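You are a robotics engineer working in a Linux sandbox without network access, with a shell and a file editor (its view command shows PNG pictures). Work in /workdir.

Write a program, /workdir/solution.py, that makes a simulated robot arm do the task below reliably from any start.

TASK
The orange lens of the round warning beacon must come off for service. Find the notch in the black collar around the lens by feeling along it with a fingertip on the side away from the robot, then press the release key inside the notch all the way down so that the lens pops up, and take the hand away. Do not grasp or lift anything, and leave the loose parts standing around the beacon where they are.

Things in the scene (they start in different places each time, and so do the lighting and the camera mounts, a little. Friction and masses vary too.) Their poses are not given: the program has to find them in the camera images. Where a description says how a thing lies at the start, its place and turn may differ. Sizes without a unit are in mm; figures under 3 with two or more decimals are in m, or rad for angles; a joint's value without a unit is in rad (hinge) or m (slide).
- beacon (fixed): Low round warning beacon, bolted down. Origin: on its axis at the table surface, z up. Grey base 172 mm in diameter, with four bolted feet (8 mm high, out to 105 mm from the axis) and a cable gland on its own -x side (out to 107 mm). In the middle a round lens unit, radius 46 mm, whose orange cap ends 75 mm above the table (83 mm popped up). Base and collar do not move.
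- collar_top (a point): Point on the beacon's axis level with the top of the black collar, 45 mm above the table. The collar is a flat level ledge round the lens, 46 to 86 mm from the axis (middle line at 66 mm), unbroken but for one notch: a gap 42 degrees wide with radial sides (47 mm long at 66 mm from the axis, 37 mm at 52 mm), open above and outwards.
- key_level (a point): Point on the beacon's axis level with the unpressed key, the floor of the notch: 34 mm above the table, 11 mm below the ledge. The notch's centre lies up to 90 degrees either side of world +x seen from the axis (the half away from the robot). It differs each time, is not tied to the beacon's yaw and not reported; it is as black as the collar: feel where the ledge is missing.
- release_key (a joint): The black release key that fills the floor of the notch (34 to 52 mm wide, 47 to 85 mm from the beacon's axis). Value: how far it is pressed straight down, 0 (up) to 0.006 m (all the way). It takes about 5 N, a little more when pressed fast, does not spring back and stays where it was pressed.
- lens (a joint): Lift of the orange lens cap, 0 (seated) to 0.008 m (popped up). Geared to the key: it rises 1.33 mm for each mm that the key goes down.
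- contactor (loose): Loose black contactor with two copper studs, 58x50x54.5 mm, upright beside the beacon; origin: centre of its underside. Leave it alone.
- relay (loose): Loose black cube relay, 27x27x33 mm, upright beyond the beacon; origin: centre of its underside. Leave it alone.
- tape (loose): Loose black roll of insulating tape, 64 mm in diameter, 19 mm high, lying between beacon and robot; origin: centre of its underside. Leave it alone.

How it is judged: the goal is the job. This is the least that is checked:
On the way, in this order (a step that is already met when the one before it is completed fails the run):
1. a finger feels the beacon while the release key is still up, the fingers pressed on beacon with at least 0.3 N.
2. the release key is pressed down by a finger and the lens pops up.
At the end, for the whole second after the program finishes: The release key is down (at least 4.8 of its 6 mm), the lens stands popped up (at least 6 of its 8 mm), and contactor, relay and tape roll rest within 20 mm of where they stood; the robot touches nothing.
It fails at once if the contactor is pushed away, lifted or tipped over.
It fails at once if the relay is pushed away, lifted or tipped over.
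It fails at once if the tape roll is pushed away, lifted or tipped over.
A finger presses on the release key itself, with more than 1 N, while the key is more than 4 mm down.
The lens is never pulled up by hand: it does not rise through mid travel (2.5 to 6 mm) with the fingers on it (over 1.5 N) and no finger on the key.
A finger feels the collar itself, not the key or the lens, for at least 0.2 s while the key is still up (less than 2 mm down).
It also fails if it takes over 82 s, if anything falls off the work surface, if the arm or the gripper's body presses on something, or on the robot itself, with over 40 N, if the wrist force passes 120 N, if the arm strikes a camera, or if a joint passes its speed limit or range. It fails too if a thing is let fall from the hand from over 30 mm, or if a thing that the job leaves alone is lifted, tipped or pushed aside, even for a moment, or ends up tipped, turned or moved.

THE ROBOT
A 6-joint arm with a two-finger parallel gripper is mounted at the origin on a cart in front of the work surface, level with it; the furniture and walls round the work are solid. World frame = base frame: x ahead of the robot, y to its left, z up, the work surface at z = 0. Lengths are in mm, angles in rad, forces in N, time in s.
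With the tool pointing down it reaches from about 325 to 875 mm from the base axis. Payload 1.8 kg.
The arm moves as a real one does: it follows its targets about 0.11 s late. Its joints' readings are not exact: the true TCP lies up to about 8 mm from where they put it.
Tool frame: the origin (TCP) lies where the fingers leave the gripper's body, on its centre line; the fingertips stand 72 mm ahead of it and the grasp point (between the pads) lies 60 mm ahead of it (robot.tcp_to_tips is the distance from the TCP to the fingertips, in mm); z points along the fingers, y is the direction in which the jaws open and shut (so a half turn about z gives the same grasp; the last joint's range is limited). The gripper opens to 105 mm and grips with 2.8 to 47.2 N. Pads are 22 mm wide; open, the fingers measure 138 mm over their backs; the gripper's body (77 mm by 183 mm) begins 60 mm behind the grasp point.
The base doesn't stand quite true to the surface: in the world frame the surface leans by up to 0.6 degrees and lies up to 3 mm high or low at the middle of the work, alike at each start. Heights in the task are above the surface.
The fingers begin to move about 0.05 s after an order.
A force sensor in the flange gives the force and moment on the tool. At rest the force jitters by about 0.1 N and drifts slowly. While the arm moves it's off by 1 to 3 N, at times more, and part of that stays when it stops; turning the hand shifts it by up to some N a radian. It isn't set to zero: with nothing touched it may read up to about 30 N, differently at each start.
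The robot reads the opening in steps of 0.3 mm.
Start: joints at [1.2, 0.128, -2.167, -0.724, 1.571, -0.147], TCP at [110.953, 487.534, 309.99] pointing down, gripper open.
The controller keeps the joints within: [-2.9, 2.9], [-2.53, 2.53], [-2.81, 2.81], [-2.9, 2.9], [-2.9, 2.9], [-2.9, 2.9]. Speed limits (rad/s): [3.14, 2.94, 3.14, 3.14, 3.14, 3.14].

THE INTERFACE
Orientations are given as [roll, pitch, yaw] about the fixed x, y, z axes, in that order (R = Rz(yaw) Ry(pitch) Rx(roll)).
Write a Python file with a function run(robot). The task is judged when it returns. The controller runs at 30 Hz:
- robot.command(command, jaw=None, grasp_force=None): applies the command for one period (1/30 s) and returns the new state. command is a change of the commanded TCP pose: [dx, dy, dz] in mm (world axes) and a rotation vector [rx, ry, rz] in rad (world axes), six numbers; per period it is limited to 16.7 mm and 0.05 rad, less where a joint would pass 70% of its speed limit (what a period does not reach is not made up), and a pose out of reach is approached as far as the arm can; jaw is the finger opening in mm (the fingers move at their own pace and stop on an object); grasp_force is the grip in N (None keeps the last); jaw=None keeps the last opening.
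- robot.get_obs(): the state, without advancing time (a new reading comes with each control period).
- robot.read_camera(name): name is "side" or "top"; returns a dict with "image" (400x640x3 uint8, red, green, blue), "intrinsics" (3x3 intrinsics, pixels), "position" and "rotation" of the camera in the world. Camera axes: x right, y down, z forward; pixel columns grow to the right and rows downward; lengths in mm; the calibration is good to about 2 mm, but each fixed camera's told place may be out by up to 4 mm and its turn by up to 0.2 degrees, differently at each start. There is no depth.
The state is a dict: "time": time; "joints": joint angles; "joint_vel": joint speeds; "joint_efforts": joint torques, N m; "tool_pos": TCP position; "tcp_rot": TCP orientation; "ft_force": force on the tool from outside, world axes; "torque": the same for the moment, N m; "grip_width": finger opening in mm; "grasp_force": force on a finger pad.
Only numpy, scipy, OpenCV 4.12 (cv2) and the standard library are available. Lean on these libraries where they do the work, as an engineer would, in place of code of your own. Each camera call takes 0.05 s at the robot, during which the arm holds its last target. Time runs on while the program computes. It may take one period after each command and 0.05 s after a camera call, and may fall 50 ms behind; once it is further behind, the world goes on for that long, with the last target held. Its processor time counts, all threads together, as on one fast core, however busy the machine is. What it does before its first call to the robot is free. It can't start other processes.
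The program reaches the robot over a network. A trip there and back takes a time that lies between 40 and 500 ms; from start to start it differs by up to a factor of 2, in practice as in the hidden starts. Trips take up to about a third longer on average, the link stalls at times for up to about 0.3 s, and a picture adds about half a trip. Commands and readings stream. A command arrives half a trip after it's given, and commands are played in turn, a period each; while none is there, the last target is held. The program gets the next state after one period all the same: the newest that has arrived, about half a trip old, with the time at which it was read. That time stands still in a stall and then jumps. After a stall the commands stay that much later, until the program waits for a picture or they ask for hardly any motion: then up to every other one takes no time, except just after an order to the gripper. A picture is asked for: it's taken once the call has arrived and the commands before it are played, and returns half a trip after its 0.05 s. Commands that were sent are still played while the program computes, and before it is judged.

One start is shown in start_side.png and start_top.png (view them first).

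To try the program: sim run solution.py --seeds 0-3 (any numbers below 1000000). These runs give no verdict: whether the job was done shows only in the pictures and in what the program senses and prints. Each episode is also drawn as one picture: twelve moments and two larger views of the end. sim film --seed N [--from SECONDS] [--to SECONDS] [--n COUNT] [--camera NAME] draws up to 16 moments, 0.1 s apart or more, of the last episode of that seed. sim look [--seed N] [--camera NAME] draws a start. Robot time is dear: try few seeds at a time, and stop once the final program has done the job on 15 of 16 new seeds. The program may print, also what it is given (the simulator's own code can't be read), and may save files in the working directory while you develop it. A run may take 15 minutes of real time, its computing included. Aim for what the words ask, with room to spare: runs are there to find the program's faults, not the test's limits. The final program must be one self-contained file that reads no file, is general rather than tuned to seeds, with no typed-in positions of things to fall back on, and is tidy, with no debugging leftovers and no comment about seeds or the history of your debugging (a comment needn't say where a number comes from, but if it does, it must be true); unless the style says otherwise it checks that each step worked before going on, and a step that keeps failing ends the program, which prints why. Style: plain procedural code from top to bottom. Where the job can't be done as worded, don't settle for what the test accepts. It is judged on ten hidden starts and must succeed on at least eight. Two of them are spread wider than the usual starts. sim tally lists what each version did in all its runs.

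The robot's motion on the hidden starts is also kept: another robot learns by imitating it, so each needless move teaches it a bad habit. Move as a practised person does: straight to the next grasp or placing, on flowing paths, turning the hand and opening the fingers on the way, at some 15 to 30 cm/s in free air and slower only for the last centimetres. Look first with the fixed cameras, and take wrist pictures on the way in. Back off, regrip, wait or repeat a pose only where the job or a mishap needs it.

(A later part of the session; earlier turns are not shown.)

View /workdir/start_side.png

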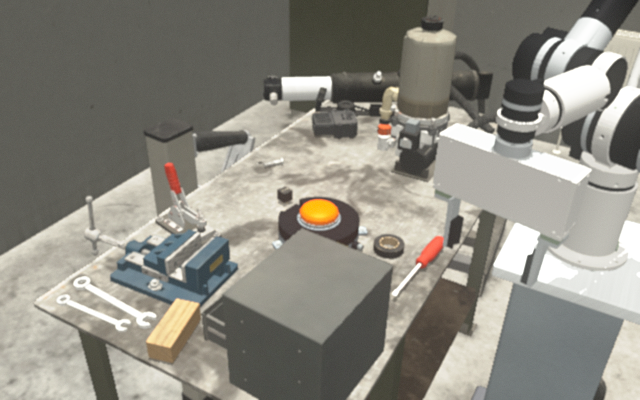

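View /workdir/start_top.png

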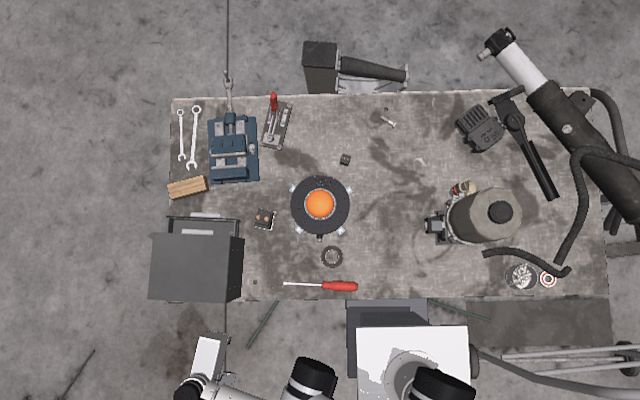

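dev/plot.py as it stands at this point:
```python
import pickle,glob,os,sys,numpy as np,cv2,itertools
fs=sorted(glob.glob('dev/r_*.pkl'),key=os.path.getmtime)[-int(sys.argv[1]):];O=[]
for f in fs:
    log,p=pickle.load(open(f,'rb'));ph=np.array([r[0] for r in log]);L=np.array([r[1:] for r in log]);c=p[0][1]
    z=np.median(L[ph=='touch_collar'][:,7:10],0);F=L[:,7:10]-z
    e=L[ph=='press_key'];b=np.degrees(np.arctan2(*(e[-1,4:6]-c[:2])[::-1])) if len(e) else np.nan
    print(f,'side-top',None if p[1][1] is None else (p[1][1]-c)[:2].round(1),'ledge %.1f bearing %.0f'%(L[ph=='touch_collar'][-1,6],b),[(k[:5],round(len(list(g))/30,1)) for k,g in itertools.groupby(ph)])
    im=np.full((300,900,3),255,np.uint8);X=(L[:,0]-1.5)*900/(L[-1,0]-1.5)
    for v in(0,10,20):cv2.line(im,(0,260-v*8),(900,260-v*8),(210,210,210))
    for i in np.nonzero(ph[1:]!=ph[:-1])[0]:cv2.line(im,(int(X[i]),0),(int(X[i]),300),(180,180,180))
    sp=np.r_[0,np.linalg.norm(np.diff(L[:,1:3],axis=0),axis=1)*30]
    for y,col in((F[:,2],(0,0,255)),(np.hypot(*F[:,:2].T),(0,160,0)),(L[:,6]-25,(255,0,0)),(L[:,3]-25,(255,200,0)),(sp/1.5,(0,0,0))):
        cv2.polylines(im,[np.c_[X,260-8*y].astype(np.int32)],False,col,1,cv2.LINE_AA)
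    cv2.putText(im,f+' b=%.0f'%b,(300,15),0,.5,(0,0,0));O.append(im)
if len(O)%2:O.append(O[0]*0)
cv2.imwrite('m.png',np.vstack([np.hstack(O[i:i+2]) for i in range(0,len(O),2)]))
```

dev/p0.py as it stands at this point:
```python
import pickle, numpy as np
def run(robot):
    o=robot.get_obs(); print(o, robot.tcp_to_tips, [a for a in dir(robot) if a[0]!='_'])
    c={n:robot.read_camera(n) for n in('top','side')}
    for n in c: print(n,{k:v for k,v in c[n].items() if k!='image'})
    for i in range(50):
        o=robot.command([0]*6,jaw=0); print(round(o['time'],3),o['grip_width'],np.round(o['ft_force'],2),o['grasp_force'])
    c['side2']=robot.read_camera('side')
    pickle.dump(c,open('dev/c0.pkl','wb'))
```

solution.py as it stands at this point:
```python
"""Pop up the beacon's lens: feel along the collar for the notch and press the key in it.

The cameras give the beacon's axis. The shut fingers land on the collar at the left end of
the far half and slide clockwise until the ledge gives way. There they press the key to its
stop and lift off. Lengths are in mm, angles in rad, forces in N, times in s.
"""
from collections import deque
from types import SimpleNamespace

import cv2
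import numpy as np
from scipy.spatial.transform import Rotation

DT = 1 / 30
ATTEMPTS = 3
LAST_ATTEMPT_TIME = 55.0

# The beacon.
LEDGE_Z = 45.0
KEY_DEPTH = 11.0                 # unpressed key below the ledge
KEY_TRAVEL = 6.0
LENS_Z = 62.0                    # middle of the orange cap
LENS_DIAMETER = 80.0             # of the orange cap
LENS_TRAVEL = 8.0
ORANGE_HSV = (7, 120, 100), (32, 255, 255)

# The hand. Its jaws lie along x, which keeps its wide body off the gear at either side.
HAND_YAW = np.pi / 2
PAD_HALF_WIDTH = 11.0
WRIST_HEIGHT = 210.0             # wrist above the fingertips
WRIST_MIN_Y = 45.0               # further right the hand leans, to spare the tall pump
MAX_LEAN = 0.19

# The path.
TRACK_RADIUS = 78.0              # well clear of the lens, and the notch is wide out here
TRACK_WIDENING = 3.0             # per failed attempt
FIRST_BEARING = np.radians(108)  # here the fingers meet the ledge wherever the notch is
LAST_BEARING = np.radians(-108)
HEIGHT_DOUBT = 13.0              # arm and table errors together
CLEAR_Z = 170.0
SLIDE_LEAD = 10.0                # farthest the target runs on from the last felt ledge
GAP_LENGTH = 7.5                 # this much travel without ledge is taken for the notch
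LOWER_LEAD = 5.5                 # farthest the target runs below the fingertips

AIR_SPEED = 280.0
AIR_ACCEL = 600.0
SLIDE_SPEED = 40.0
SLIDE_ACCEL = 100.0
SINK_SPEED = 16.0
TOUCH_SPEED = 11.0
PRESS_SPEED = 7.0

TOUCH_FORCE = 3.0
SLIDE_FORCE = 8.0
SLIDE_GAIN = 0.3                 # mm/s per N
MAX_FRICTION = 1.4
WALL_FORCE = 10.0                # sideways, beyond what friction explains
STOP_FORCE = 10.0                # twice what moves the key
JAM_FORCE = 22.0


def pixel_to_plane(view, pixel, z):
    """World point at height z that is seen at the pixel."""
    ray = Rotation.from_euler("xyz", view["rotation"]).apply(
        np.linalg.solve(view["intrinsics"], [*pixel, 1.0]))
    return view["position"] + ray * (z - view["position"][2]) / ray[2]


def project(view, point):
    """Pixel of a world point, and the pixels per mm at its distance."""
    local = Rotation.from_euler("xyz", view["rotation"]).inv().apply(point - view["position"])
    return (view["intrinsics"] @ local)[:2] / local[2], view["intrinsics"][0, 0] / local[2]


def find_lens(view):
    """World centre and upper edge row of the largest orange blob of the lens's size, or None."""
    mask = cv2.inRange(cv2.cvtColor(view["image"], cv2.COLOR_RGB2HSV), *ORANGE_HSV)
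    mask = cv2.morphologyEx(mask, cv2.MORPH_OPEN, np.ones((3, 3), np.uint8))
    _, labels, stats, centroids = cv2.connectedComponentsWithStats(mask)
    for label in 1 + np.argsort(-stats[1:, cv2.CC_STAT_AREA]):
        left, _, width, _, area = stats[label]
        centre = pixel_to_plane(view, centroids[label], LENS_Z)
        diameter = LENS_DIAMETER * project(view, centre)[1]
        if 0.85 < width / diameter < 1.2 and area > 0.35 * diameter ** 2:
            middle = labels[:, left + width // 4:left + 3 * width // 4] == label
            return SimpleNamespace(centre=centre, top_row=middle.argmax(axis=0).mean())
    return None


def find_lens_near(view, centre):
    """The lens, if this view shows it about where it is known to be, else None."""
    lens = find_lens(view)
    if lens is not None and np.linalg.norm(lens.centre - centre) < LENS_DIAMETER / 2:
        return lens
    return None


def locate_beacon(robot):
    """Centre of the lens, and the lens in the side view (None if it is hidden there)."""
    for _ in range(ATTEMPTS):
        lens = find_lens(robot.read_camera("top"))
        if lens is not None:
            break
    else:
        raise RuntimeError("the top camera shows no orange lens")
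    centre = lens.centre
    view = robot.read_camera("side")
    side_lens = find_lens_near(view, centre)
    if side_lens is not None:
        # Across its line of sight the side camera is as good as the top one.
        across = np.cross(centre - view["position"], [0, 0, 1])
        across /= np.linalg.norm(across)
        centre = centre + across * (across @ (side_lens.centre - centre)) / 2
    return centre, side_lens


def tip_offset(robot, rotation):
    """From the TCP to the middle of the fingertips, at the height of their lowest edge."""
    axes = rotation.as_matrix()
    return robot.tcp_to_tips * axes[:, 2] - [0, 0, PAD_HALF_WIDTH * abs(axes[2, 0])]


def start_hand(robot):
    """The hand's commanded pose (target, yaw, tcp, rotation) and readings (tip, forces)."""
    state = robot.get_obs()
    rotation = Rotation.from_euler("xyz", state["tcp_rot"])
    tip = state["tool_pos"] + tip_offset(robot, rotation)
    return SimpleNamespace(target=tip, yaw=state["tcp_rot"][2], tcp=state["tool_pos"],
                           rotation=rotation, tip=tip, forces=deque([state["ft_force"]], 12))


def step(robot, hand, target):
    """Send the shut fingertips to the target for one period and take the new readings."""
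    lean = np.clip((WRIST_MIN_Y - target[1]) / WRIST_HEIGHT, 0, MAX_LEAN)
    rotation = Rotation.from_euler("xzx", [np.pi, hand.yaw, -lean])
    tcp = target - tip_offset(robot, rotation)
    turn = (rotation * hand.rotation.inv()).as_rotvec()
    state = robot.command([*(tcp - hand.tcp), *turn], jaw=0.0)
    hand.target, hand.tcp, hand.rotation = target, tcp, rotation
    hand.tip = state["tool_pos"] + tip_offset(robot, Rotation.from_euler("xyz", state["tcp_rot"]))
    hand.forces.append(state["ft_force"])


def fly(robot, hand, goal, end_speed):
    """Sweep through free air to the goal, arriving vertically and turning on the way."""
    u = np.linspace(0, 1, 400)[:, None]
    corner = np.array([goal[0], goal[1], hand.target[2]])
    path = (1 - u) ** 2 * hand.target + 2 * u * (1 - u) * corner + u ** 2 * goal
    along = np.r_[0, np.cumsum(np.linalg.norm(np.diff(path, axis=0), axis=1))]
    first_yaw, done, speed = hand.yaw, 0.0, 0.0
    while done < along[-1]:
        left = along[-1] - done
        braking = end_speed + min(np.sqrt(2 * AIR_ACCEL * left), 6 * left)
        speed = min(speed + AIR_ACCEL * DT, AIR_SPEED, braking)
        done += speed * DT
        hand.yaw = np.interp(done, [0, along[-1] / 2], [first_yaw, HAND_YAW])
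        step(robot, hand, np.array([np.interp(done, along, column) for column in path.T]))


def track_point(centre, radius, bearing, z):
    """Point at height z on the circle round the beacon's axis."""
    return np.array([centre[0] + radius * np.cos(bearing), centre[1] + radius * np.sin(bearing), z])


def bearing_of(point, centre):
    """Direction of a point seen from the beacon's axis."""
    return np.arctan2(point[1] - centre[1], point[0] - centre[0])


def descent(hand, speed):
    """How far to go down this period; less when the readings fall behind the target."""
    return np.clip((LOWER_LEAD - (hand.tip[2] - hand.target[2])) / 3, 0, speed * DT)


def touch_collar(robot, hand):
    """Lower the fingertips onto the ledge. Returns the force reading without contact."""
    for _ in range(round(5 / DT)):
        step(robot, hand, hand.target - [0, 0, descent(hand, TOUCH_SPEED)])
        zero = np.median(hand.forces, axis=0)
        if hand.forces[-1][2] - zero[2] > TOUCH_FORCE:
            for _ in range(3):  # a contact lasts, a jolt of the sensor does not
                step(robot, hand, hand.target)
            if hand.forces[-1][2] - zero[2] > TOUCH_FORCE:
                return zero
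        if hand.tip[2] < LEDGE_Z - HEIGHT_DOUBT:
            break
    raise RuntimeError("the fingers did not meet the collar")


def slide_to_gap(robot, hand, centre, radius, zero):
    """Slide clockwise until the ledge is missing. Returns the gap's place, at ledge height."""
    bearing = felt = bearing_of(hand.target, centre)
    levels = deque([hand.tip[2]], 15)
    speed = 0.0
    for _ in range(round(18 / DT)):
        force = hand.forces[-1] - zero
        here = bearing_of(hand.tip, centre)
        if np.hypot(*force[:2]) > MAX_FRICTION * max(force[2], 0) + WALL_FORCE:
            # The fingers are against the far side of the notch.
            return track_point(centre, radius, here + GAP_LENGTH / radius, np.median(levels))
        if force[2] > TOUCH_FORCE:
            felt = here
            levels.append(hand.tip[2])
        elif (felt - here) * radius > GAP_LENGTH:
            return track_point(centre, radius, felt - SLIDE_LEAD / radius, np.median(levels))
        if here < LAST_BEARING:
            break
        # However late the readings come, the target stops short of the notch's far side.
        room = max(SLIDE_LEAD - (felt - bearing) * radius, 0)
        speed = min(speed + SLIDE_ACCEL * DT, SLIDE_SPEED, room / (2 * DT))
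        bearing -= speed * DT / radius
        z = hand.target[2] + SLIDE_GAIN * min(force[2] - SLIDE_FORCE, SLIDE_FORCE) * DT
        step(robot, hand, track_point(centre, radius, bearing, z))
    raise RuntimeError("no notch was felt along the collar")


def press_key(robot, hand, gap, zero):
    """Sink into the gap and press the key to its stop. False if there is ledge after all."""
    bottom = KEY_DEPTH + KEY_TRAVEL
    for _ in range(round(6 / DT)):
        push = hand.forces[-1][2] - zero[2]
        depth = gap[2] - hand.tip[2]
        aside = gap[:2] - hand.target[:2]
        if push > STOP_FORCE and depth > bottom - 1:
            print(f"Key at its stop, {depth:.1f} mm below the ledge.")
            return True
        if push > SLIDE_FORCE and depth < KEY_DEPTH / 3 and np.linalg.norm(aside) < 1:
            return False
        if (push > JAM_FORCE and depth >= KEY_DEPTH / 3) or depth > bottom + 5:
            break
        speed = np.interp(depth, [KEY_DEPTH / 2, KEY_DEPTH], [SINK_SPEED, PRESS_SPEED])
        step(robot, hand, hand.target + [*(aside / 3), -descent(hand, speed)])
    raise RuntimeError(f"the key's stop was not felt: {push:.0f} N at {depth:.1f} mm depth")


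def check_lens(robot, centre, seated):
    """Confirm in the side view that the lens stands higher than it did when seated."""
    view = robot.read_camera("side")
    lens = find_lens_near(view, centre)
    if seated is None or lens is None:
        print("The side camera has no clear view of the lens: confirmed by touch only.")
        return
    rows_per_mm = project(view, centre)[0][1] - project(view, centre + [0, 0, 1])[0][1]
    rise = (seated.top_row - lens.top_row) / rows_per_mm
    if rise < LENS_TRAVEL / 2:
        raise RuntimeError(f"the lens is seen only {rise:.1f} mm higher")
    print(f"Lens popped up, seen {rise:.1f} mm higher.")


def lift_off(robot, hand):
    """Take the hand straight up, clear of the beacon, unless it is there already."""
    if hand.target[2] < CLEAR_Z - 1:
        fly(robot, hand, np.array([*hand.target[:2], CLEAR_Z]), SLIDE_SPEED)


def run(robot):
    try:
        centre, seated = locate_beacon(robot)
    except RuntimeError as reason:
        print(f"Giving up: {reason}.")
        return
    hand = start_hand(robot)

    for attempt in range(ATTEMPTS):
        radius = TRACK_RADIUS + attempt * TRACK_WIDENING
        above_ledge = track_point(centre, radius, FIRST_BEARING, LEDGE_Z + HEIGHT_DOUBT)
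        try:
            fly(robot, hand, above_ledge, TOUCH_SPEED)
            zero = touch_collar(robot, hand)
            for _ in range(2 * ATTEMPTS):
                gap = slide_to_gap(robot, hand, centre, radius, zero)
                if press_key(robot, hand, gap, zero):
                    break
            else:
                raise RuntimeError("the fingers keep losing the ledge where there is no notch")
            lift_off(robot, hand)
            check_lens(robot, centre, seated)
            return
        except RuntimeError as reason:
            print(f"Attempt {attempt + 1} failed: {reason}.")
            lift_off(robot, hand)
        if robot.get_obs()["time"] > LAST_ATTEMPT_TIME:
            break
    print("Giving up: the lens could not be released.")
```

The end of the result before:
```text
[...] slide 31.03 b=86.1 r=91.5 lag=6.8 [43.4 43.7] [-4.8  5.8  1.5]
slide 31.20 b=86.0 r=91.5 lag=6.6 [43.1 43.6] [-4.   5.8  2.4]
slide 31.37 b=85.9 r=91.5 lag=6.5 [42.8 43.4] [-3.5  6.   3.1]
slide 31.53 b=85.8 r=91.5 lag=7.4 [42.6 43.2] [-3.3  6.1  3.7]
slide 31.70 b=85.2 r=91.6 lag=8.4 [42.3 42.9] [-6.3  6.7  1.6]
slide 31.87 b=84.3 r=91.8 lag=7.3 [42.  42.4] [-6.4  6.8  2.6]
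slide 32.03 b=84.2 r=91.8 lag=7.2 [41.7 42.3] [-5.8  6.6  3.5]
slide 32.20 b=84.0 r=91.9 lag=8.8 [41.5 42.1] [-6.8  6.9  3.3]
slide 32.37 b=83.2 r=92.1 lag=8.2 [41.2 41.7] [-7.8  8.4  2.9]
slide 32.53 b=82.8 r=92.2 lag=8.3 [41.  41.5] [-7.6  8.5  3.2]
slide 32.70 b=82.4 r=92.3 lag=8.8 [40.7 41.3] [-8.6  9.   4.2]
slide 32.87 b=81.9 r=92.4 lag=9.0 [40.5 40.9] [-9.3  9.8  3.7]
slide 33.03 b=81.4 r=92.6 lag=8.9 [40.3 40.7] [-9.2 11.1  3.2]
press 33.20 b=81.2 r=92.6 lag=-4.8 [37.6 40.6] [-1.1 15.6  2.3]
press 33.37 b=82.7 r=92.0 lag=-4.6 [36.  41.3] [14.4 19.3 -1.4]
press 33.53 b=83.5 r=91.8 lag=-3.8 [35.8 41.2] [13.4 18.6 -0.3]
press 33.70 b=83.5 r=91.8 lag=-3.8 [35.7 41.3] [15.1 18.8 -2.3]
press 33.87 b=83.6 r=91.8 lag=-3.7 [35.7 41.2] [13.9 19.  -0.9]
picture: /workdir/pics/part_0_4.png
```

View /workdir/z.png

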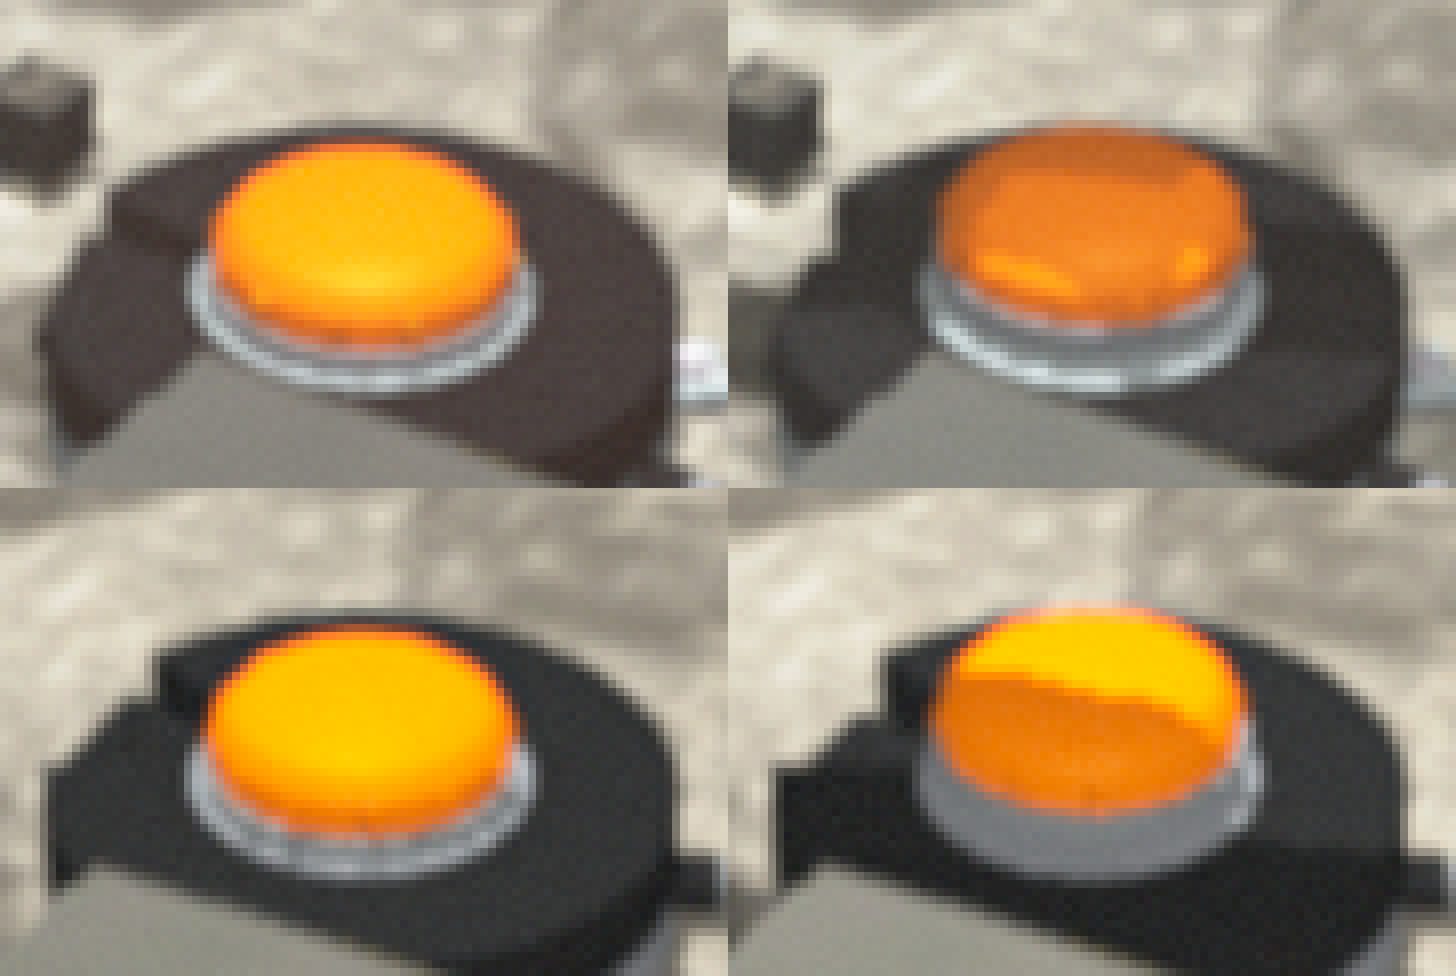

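```bash
cd /workdir; python3 - <<'E'
s=open('solution.py').read()
def rep(a,b):
    global s
    assert s.count(a)==1,a
    s=s.replace(a,b)
rep('''def find_lens(view):''','''def upper_edge(image, left, top, width):
    """Row of an orange blob's upper edge to a fraction of a pixel, in light or in shadow."""
    first = max(top - 3, 0)
    strip = image[first:top + 5, left + width // 3:left + 2 * width // 3].astype(float)
    gain = np.diff((strip[..., 0] - strip[..., 2]).mean(axis=1)).clip(min=0)
    return first + 0.5 + np.average(np.arange(len(gain)), weights=gain ** 2 + 1e-6)


def find_lens(view):''')
rep('"""World centre and upper edge row of the largest orange blob of the lens\'s size, or None."""','"""Largest orange blob of the lens\'s size: world centre, rows of top and middle. Or None."""')
rep("_, labels, stats","_, _, stats")
rep("left, _, width, _, area","left, top, width, _, area")
rep('''            middle = labels[:, left + width // 4:left + 3 * width // 4] == label
            return SimpleNamespace(centre=centre, top_row=middle.argmax(axis=0).mean())
''','''            rows = np.array([upper_edge(view["image"], left, top, width), centroids[label][1]])
            return SimpleNamespace(centre=centre, rows=rows)
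''')
rep('''    rise = (seated.top_row - lens.top_row) / rows_per_mm
    if rise < LENS_TRAVEL / 2:''','''    # Shadow makes the top seem to rise less, a hidden lower edge does that to the middle.
    rise = np.max(seated.rows - lens.rows) / rows_per_mm
    if rise < MIN_SEEN_RISE:''')
rep("LENS_TRAVEL = 8.0\n","MIN_SEEN_RISE = 3.5              # the full 8 mm are only three pixels in the side view\n")
rep('''TRACK_RADIUS = 78.0              # well clear of the lens, and the notch is wide out here
TRACK_WIDENING = 3.0             # per failed attempt
''','''TRACK_RADII = 74.0, 70.0, 78.0   # one per attempt; clear of the lens, where the notch is wide
TRACK_BULGE = 4.5                # along x, where the shut fingers are broader
''')
rep("HEIGHT_DOUBT = 13.0","HEIGHT_DOUBT = 12.0")
rep("SLIDE_LEAD = 10.0 ","SLIDE_LEAD = 13.0 ")
rep("LOWER_LEAD =","GAP_MIDDLE = 10.0                # from the last felt ledge to the place to press\nLOWER_LEAD =")
rep("SLIDE_SPEED = 40.0","SLIDE_SPEED = 38.0")
rep("TOUCH_SPEED = 11.0","TOUCH_SPEED = 9.0")
rep('''on the circle round the beacon's axis."""
''','''on the oval track round the beacon's axis."""
    radius += TRACK_BULGE * np.cos(bearing) ** 2
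''')
rep("felt - SLIDE_LEAD / radius","felt - GAP_MIDDLE / radius")
rep('''    for attempt in range(ATTEMPTS):
        radius = TRACK_RADIUS + attempt * TRACK_WIDENING
''','''    for attempt, radius in enumerate(TRACK_RADII, 1):
''')
rep("{attempt + 1}","{attempt}")
rep("LAST_ATTEMPT_TIME = 55.0","LAST_ATTEMPT_TIME = 50.0")
open('solution.py','w').write(s)
E
python3 - <<'E'
import glob,pickle
from solution import *
for f in glob.glob('dev/r_*.pkl'):
    _,p=pickle.load(open(f,'rb'))
    check_lens(SimpleNamespace(read_camera=lambda n:p[2][0]),p[0][1],find_lens(p[1][0]))
E
cat solution.py dev/tail.py > dev/t.py; for s in 4 26 28 36; do sim run dev/t.py --seeds $s; done; python3 dev/plot.py 4
```

View /workdir/m.png

```text
Lens popped up, seen 5.5 mm higher.
Lens popped up, seen 7.4 mm higher.
Lens popped up, seen 8.1 mm higher.
Lens popped up, seen 6.3 mm higher.
seed 4: ran (11.93 s)
  peaks (forces smoothed over 0.04 s; joint_speed as a share of its limit): {'wrist_N': 31.57, 'joint_speed': 0.26}
  printed:
    Key at its stop, 17.2 mm below the ledge.
    Lens popped up, seen 5.5 mm higher.
    dev/r_484_257.pkl
seed 4 drawn, picture: /workdir/pics/film_7_4.png
1 run
seed 26: ran (10.17 s)
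  peaks (forces smoothed over 0.04 s; joint_speed as a share of its limit): {'wrist_N': 17.77, 'joint_speed': 0.24}
  printed:
    Key at its stop, 17.0 mm below the ledge.
    Lens popped up, seen 6.4 mm higher.
    dev/r_637_241.pkl
seed 26 drawn, picture: /workdir/pics/film_8_26.png
1 run
seed 28: ran (17.07 s)
  peaks (forces smoothed over 0.04 s; joint_speed as a share of its limit): {'wrist_N': 25.27, 'joint_speed': 0.29}
  printed:
    Key at its stop, 16.2 mm below the ledge.
    Lens popped up, seen 6.1 mm higher.
    dev/r_557_157.pkl
seed 28 drawn, picture: /workdir/pics/film_9_28.png
1 run
seed 36: ran (10.5 s)
  peaks (forces smoothed over 0.04 s; joint_speed as a share of its limit): {'wrist_N': 23.62, 'joint_speed': 0.27}
  printed:
    Key at its stop, 17.1 mm below the ledge.
    Lens popped up, seen 5.9 mm higher.
    dev/r_468_280.pkl
seed 36 drawn, picture: /workdir/pics/film_10_36.png
1 run
dev/r_484_257.pkl side-top [1.3 9. ] ledge 45.0 bearing 12 [('fly', 2.3), ('touch', 1.7), ('slide', 3.6), ('press', 1.8), ('fly', 0.9)]
dev/r_637_241.pkl side-top [-0.3  5.5] ledge 46.9 bearing 67 [('fly', 2.8), ('touch', 1.5), ('slide', 1.6), ('press', 1.8), ('fly', 0.9)]
dev/r_557_157.pkl side-top [-3.5  7.6] ledge 45.4 bearing -105 [('fly', 2.6), ('touch', 1.6), ('slide', 8.2), ('press', 2.1), ('fly', 0.9)]
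dev/r_468_280.pkl side-top [3.1 1.9] ledge 45.0 bearing 44 [('fly', 2.2), ('touch', 1.7), ('slide', 2.4), ('press', 1.7), ('fly', 0.9)]
```

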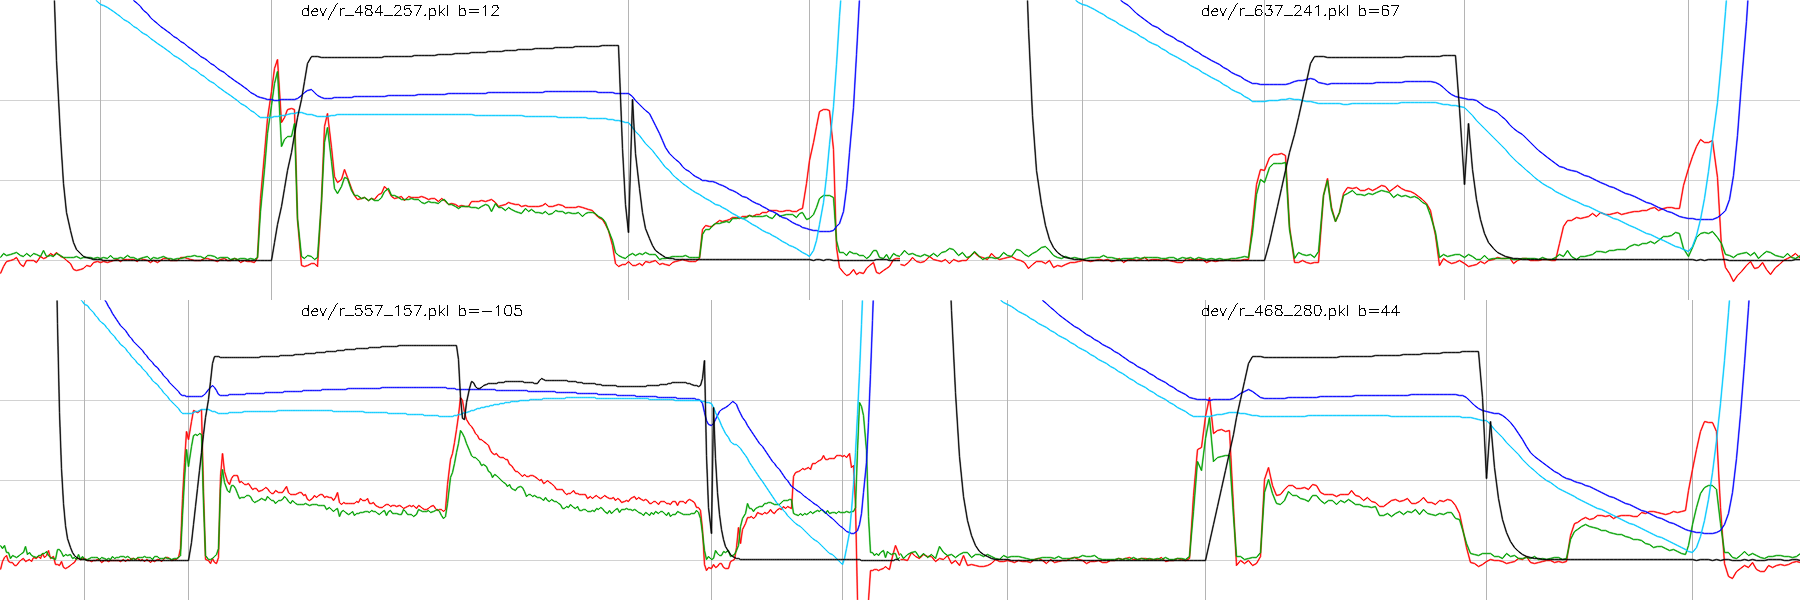

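```bash
cd /workdir; cat > dev/dump.py <<'E'
import sys,pickle;sys.path.insert(0,'.')
from solution import *
np.set_printoptions(suppress=True,linewidth=220,precision=1)
log,p=pickle.load(open(f'dev/r_{sys.argv[1]}.pkl','rb'));it=iter(p);c,_=locate_beacon(SimpleNamespace(read_camera=lambda n:next(it)[0]))
i=[r[0] for r in log].index('press_key')
for r in log[i-14:i+12]+log[i+12:i+80:3]:
    a=np.array(r[2:]);print(r[0][:5],'%.2f s=%.1f cmd=%.1f r=%.1f'%(r[1],bearing_of(a[3:],c)*74,bearing_of(a,c)*74,np.hypot(*(a[3:5]-c[:2]))),a[[2,5]],a[6:]-log[100][8:])
E
python3 dev/dump.py 557_157
for s in $(seq 40 199); do f=$(sim look --seed $s --camera top | awk '{print $2}'); mv $f dev/l/top_$s.png; done
cat > dev/spread2.py <<'E'
import sys,pickle;sys.path.insert(0,'.')
from solution import *
c=pickle.load(open('dev/c0.pkl','rb'))['top']
sift=cv2.SIFT_create();k0,d0=sift.detectAndCompute(c['image'][...,::-1].copy(),cv2.rectangle(np.zeros((400,640),np.uint8),(170,92),(600,300),255,-1))
T=[];P=[]
for s in range(40,200):
    im=cv2.imread(f'dev/l/top_{s}.png');l=find_lens({**c,'image':im[...,::-1].copy()})
    if l is None: print('MISS',s);continue
    ce=project(c,l.centre)[0]
    k1,d1=sift.detectAndCompute(im,None);M=cv2.BFMatcher(crossCheck=True).match(d1,d0)
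    H,_=cv2.findHomography(np.float32([k1[x.queryIdx].pt for x in M]),np.float32([k0[x.trainIdx].pt for x in M]),cv2.RANSAC,1.5)
    uv=H@[*ce,1];p=pixel_to_plane(c,uv[:2]/uv[2],62);P.append(p)
    if p[1]<112 or p[1]>310:
        T.append(cv2.resize(cv2.getRectSubPix(im,(110,110),tuple(ce)),(260,260),interpolation=cv2.INTER_CUBIC));cv2.putText(T[-1],'%d: %d %d'%(s,p[0],p[1]),(3,18),0,.6,(0,255,255),2)
print(np.min(P,0),np.max(P,0))
while len(T)%6:T.append(T[0]*0)
cv2.imwrite('m2.png',np.vstack([np.hstack(T[i:i+6]) for i in range(0,len(T),6)]))
E
python3 dev/spread2.py
```

View /workdir/m2.png

```text
slide 12.23 s=-117.4 cmd=-128.1 r=72.7 [45.  45.2] [ 5.7 -0.4  7.1]
slide 12.27 s=-118.5 cmd=-129.2 r=72.8 [45.  45.2] [5.7 0.1 6.8]
slide 12.30 s=-119.5 cmd=-130.3 r=72.8 [44.9 45.2] [5.7 0.1 7.3]
slide 12.33 s=-120.6 cmd=-131.4 r=72.9 [44.9 45.2] [5.8 0.  7.3]
slide 12.37 s=-121.7 cmd=-132.5 r=73.0 [44.9 45.2] [ 5.9 -0.   7.2]
slide 12.40 s=-122.8 cmd=-133.6 r=73.1 [44.9 45.1] [ 5.9 -0.   6.9]
slide 12.43 s=-123.9 cmd=-134.7 r=73.2 [44.9 45.1] [ 6.3 -0.3  6.4]
slide 12.47 s=-125.0 cmd=-135.8 r=73.4 [44.9 45.1] [ 6.  -0.2  6.3]
slide 12.50 s=-126.1 cmd=-136.9 r=73.5 [44.9 44.9] [ 5.3 -0.1  6. ]
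slide 12.53 s=-127.5 cmd=-138.0 r=73.8 [44.9 44.6] [ 3.4 -0.2  3.5]
slide 12.57 s=-129.9 cmd=-139.2 r=74.2 [44.8 43.4] [ 1.2 -0.3 -0.8]
slide 12.60 s=-132.3 cmd=-139.9 r=74.9 [44.7 42.4] [ 0.2 -0.1 -1.5]
slide 12.63 s=-134.2 cmd=-140.2 r=75.6 [44.6 41.9] [ 0.5 -0.  -1.2]
slide 12.67 s=-135.7 cmd=-140.4 r=76.1 [44.5 41.8] [ 0.1 -0.1 -1.3]
press 12.70 s=-136.8 cmd=-139.4 r=76.5 [44.  42.1] [ 0.2  0.1 -0.7]
press 12.73 s=-137.5 cmd=-138.8 r=76.8 [43.5 42.5] [ 1.2 -0.2 -1.2]
press 12.77 s=-137.8 cmd=-138.4 r=77.0 [42.9 43.1] [ 0.7 -0.6 -1.1]
press 12.80 s=-137.6 cmd=-138.1 r=77.0 [42.4 43.6] [ 0.2 -0.6 -0.7]
press 12.83 s=-137.5 cmd=-137.9 r=76.7 [41.9 43.8] [ 0.4 -0.5 -0.7]
press 12.87 s=-137.6 cmd=-137.8 r=76.4 [41.3 43.9] [ 0.4 -1.  -1.1]
press 12.90 s=-137.5 cmd=-137.7 r=76.1 [40.8 44.1] [ 0.2 -1.  -1.3]
press 12.93 s=-137.5 cmd=-137.7 r=75.8 [40.3 44.3] [ 0.5 -1.1 -1.3]
press 12.97 s=-137.4 cmd=-137.6 r=75.3 [39.8 44.5] [-0.1 -0.5 -0.5]
press 13.00 s=-137.2 cmd=-137.6 r=74.9 [39.5 44.8] [-0.2 -0.5 -0.3]
press 13.03 s=-137.2 cmd=-137.6 r=74.6 [39.4 44.7] [-0.  -0.7 -0.1]
press 13.07 s=-137.2 cmd=-137.6 r=74.4 [39.4 44.4] [ 0.1 -1.3  1.3]
press 13.10 s=-137.3 cmd=-137.6 r=74.3 [39.2 43.9] [ 0.  -1.9  3.8]
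press 13.20 s=-137.3 cmd=-137.6 r=74.5 [38.1 42.3] [ 4.8 -3.3  4.4]
press 13.30 s=-137.2 cmd=-137.6 r=74.6 [36.8 41.1] [ 4.5 -4.7  5.2]
press 13.40 s=-137.0 cmd=-137.5 r=74.6 [35.6 40. ] [ 4.7 -4.8  5.7]
press 13.50 s=-136.9 cmd=-137.5 r=74.6 [34.5 38.8] [ 5.  -5.   5.8]
press 13.60 s=-136.8 cmd=-137.5 r=74.6 [33.3 37.7] [ 5.2 -5.1  6.1]
press 13.70 s=-136.7 cmd=-137.5 r=74.6 [32.2 36.7] [ 5.  -4.8  6. ]
press 13.80 s=-136.7 cmd=-137.5 r=74.6 [31.2 35.6] [ 5.3 -5.4  6.5]
press 13.90 s=-136.6 cmd=-137.5 r=74.5 [30.3 34.6] [ 5.4 -5.4  6.4]
press 14.00 s=-136.5 cmd=-137.5 r=74.5 [29.6 33.8] [ 1.9 -5.4 10.8]
press 14.10 s=-136.5 cmd=-137.5 r=74.5 [28.9 33.2] [ 2.  -5.3 11.3]
press 14.20 s=-136.5 cmd=-137.5 r=74.5 [28.2 32.6] [ 2.7 -5.2 11.3]
press 14.30 s=-136.4 cmd=-137.5 r=74.5 [27.5 32. ] [ 2.8 -5.5 11.9]
press 14.40 s=-136.4 cmd=-137.5 r=74.5 [26.8 31.4] [ 3.2 -5.5 12.3]
press 14.50 s=-136.4 cmd=-137.5 r=74.5 [26.1 30.6] [ 1.2 -6.1 12.3]
press 14.60 s=-136.3 cmd=-137.5 r=74.5 [25.4 29.9] [ 0.8 -6.  12.5]
press 14.70 s=-136.3 cmd=-137.5 r=74.5 [24.7 29.2] [ 0.9 -5.9 12.8]
fly 14.80 s=-136.3 cmd=-137.5 r=74.5 [26.5 28.6] [ 1.  -6.  12.5]
fly 14.90 s=-136.3 cmd=-137.5 r=74.5 [34.5 28.3] [ 2.1 -5.8 11.5]
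fly 15.00 s=-136.9 cmd=-137.5 r=74.9 [48.5 29.4] [ 18.5  -7.1 -13.2]
fly 15.10 s=-137.7 cmd=-137.5 r=75.9 [68.5 37.2] [ 10.2  -9.2 -11. ]
fly 15.20 s=-137.3 cmd=-137.5 r=75.0 [94.5 54.9] [-0.4  0.7 -1.6]
fly 15.30 s=-138.1 cmd=-137.5 r=75.2 [122.5  78.2] [ 0.   0.5 -1.6]
[442.96649466  43.72570551  62.        ] [671.52174488 299.07136317  62.        ]
```

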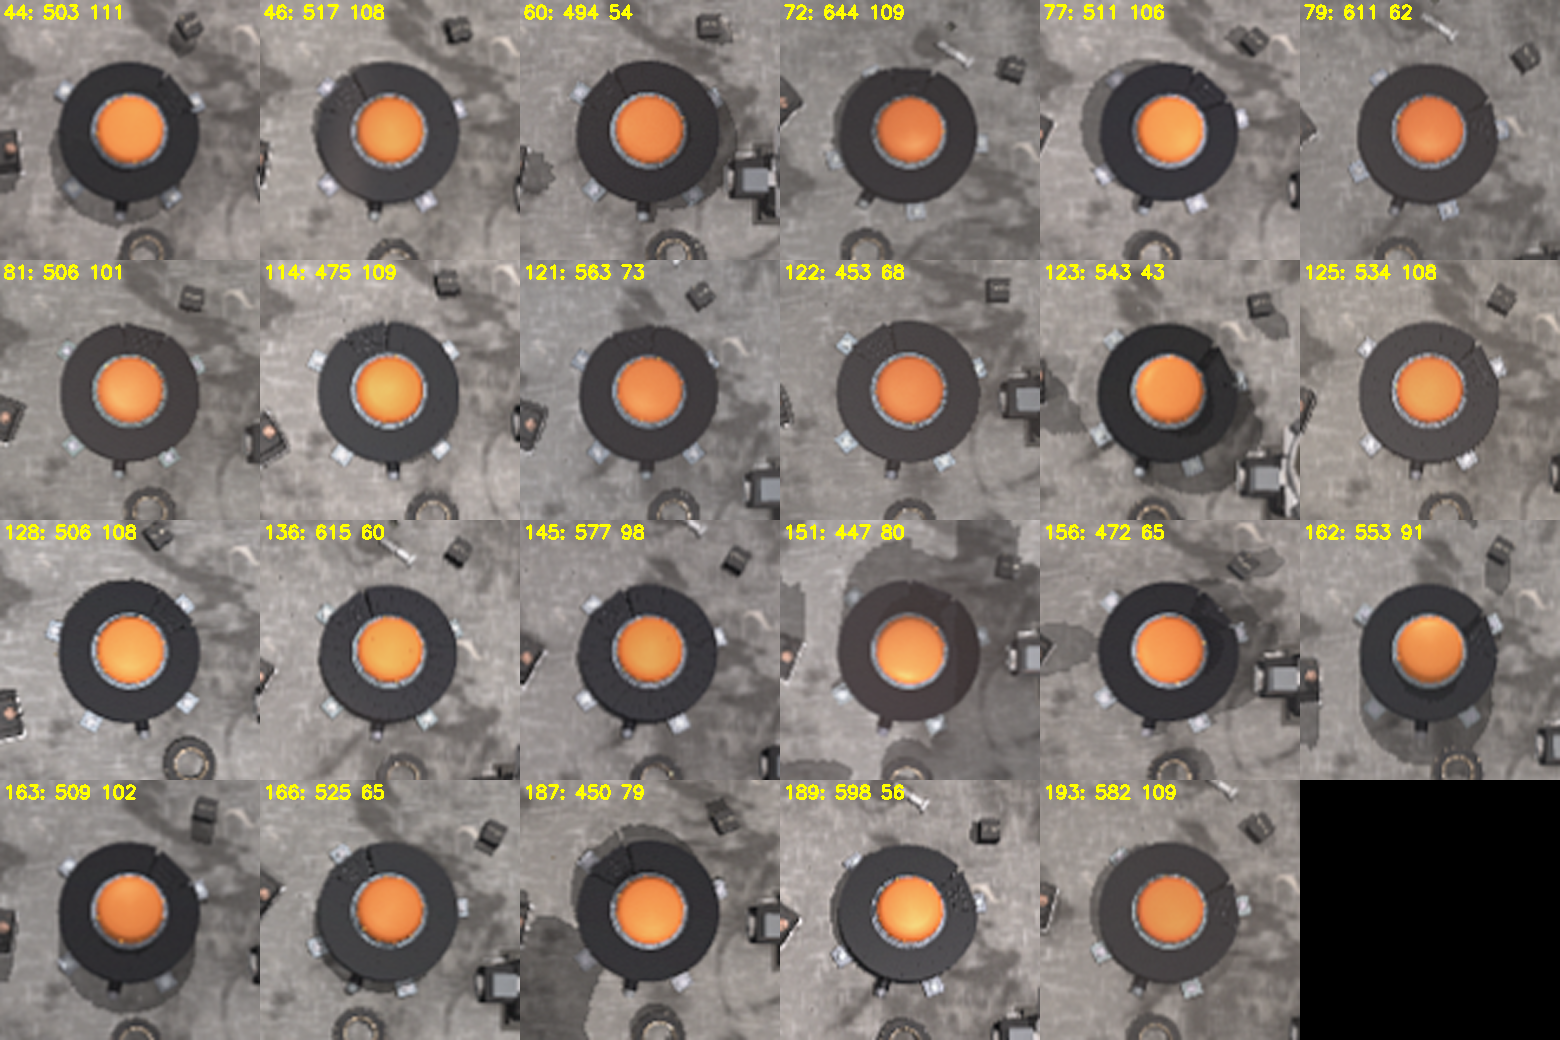

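```bash
cd /workdir; cat > dev/rect.py <<'E'
import sys,pickle,glob,os;sys.path.insert(0,'.')
from solution import *
O=[]
for f in sorted(glob.glob('dev/r_*.pkl'),key=os.path.getmtime)[-int(sys.argv[1]):]:
    log,p=pickle.load(open(f,'rb'));v=p[0][0];c0=p[0][1];it=iter(p);c,_=locate_beacon(SimpleNamespace(read_camera=lambda n:next(it)[0]))
    src=np.float32([project(v,np.array([c0[0]+a,c0[1]+b,45]))[0] for a,b in[(110,110),(110,-110),(-110,-110),(-110,110)]])
    im=cv2.warpPerspective(v['image'][...,::-1].copy(),cv2.getPerspectiveTransform(src,np.float32([[0,0],[440,0],[440,440],[0,440]])),(440,440),flags=cv2.INTER_CUBIC)
    im=cv2.convertScaleAbs(im,alpha=2)
    z=np.median([r[10] for r in log if r[0]=='touch_collar'])
    for r,col in(([r for r in log if r[0]=='press_key'][-1],(0,255,0)),([r for r in log if r[0]=='slide_to_gap' and r[10]-z>3][-1],(0,255,255))):
        t=np.array(r[5:7])-c[:2];yaw=np.degrees(r[11])-90 if len(r)>11 else 0
        cv2.polylines(im,[cv2.boxPoints(((220-2*t[1],220-2*t[0]),(44,66),-yaw)).astype(np.int32)],True,col)
    cv2.circle(im,(220,220),172,(255,0,0));cv2.putText(im,f,(3,15),0,.5,(0,0,255));O.append(im)
while len(O)%4:O.append(O[0]*0)
cv2.imwrite('z.png',np.vstack([np.hstack(O[i:i+4]) for i in range(0,len(O),4)]))
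E
python3 dev/rect.py 7
```

View /workdir/z.png

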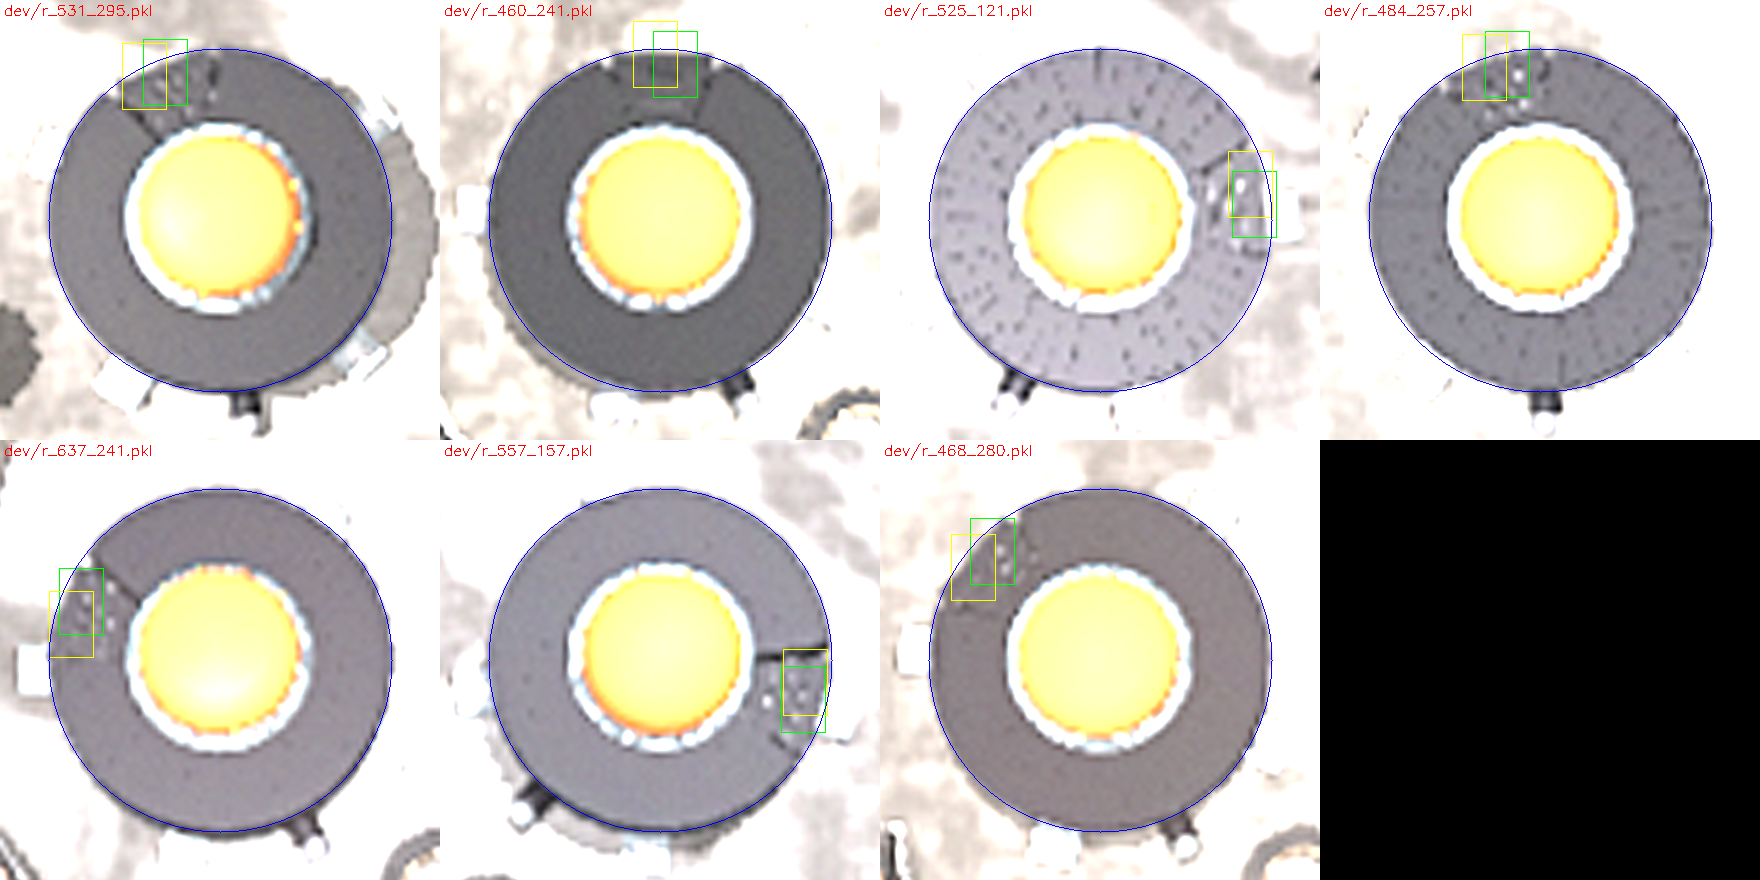

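```bash
cd /workdir; python3 - <<'E'
import pickle
from solution import *
c=pickle.load(open('dev/c0.pkl','rb'))['top'];O=[]
A=np.radians(np.arange(180,-180,-2));Rr=np.arange(52,83,2.)
Rm=Rotation.from_euler('xyz',c['rotation']).as_matrix()
for s in range(200):
    im=cv2.imread(f'dev/l/top_{s}.png');ce=find_lens({**c,'image':im[...,::-1].copy()}).centre
    P=np.stack([ce[0]+np.outer(Rr,np.cos(A)),ce[1]+np.outer(Rr,np.sin(A)),np.full((len(Rr),len(A)),45)],-1)
    q=(P-c['position'])@Rm@c['intrinsics'].T;uv=(q[...,:2]/q[...,2:]).astype('f')
    g=cv2.remap(im.mean(2).astype('f'),uv,None,cv2.INTER_LINEAR)
    e=np.abs(g-np.roll(g,2,1))[1:-1].mean(0);k=np.convolve(np.r_[e[-12:],e,e[:12]],np.ones(25),'valid');b=180-2*k.argmax()+2
    t=cv2.convertScaleAbs(cv2.resize(cv2.getRectSubPix(im,(70,70),tuple(project(c,ce)[0])),(220,220),interpolation=cv2.INTER_CUBIC),alpha=2);cv2.putText(t,f'{s}:{b}',(75,115),0,.5,(0,0,0),1);O.append((b,s,t))
O.sort(key=lambda x:x[:2]);print([int(o[0]) for o in O]);T=[o[2] for o in O[:16]+O[-16:]]
cv2.imwrite('z.png',np.vstack([np.hstack(T[i:i+8]) for i in range(0,32,8)]))
E
```

View /workdir/z.png

```text
[-104, -94, -88, -88, -84, -82, -82, -82, -80, -80, -78, -74, -74, -72, -68, -68, -66, -64, -64, -64, -64, -58, -56, -56, -52, -52, -48, -48, -46, -46, -46, -44, -42, -42, -42, -42, -42, -40, -40, -36, -36, -34, -34, -34, -32, -32, -30, -30, -30, -28, -26, -26, -26, -26, -26, -26, -24, -24, -22, -22, -20, -20, -20, -20, -20, -18, -18, -16, -16, -14, -14, -14, -14, -14, -12, -10, -10, -10, -8, -8, -8, -6, -4, -4, -4, -4, -4, -4, -2, -2, 0, 0, 2, 2, 2, 4, 4, 4, 4, 4, 4, 4, 6, 8, 8, 8, 10, 10, 10, 12, 12, 12, 14, 14, 16, 16, 18, 18, 18, 18, 20, 20, 20, 22, 22, 22, 24, 24, 24, 26, 26, 26, 26, 28, 28, 28, 28, 28, 30, 30, 32, 32, 32, 34, 34, 34, 34, 34, 36, 36, 36, 36, 36, 38, 38, 38, 38, 40, 40, 42, 42, 44, 44, 44, 44, 44, 46, 46, 46, 46, 46, 48, 48, 48, 48, 50, 50, 50, 50, 50, 50, 52, 52, 54, 54, 56, 56, 58, 58, 60, 62, 62, 64, 64, 66, 66, 68,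 70, 74, 88]
```

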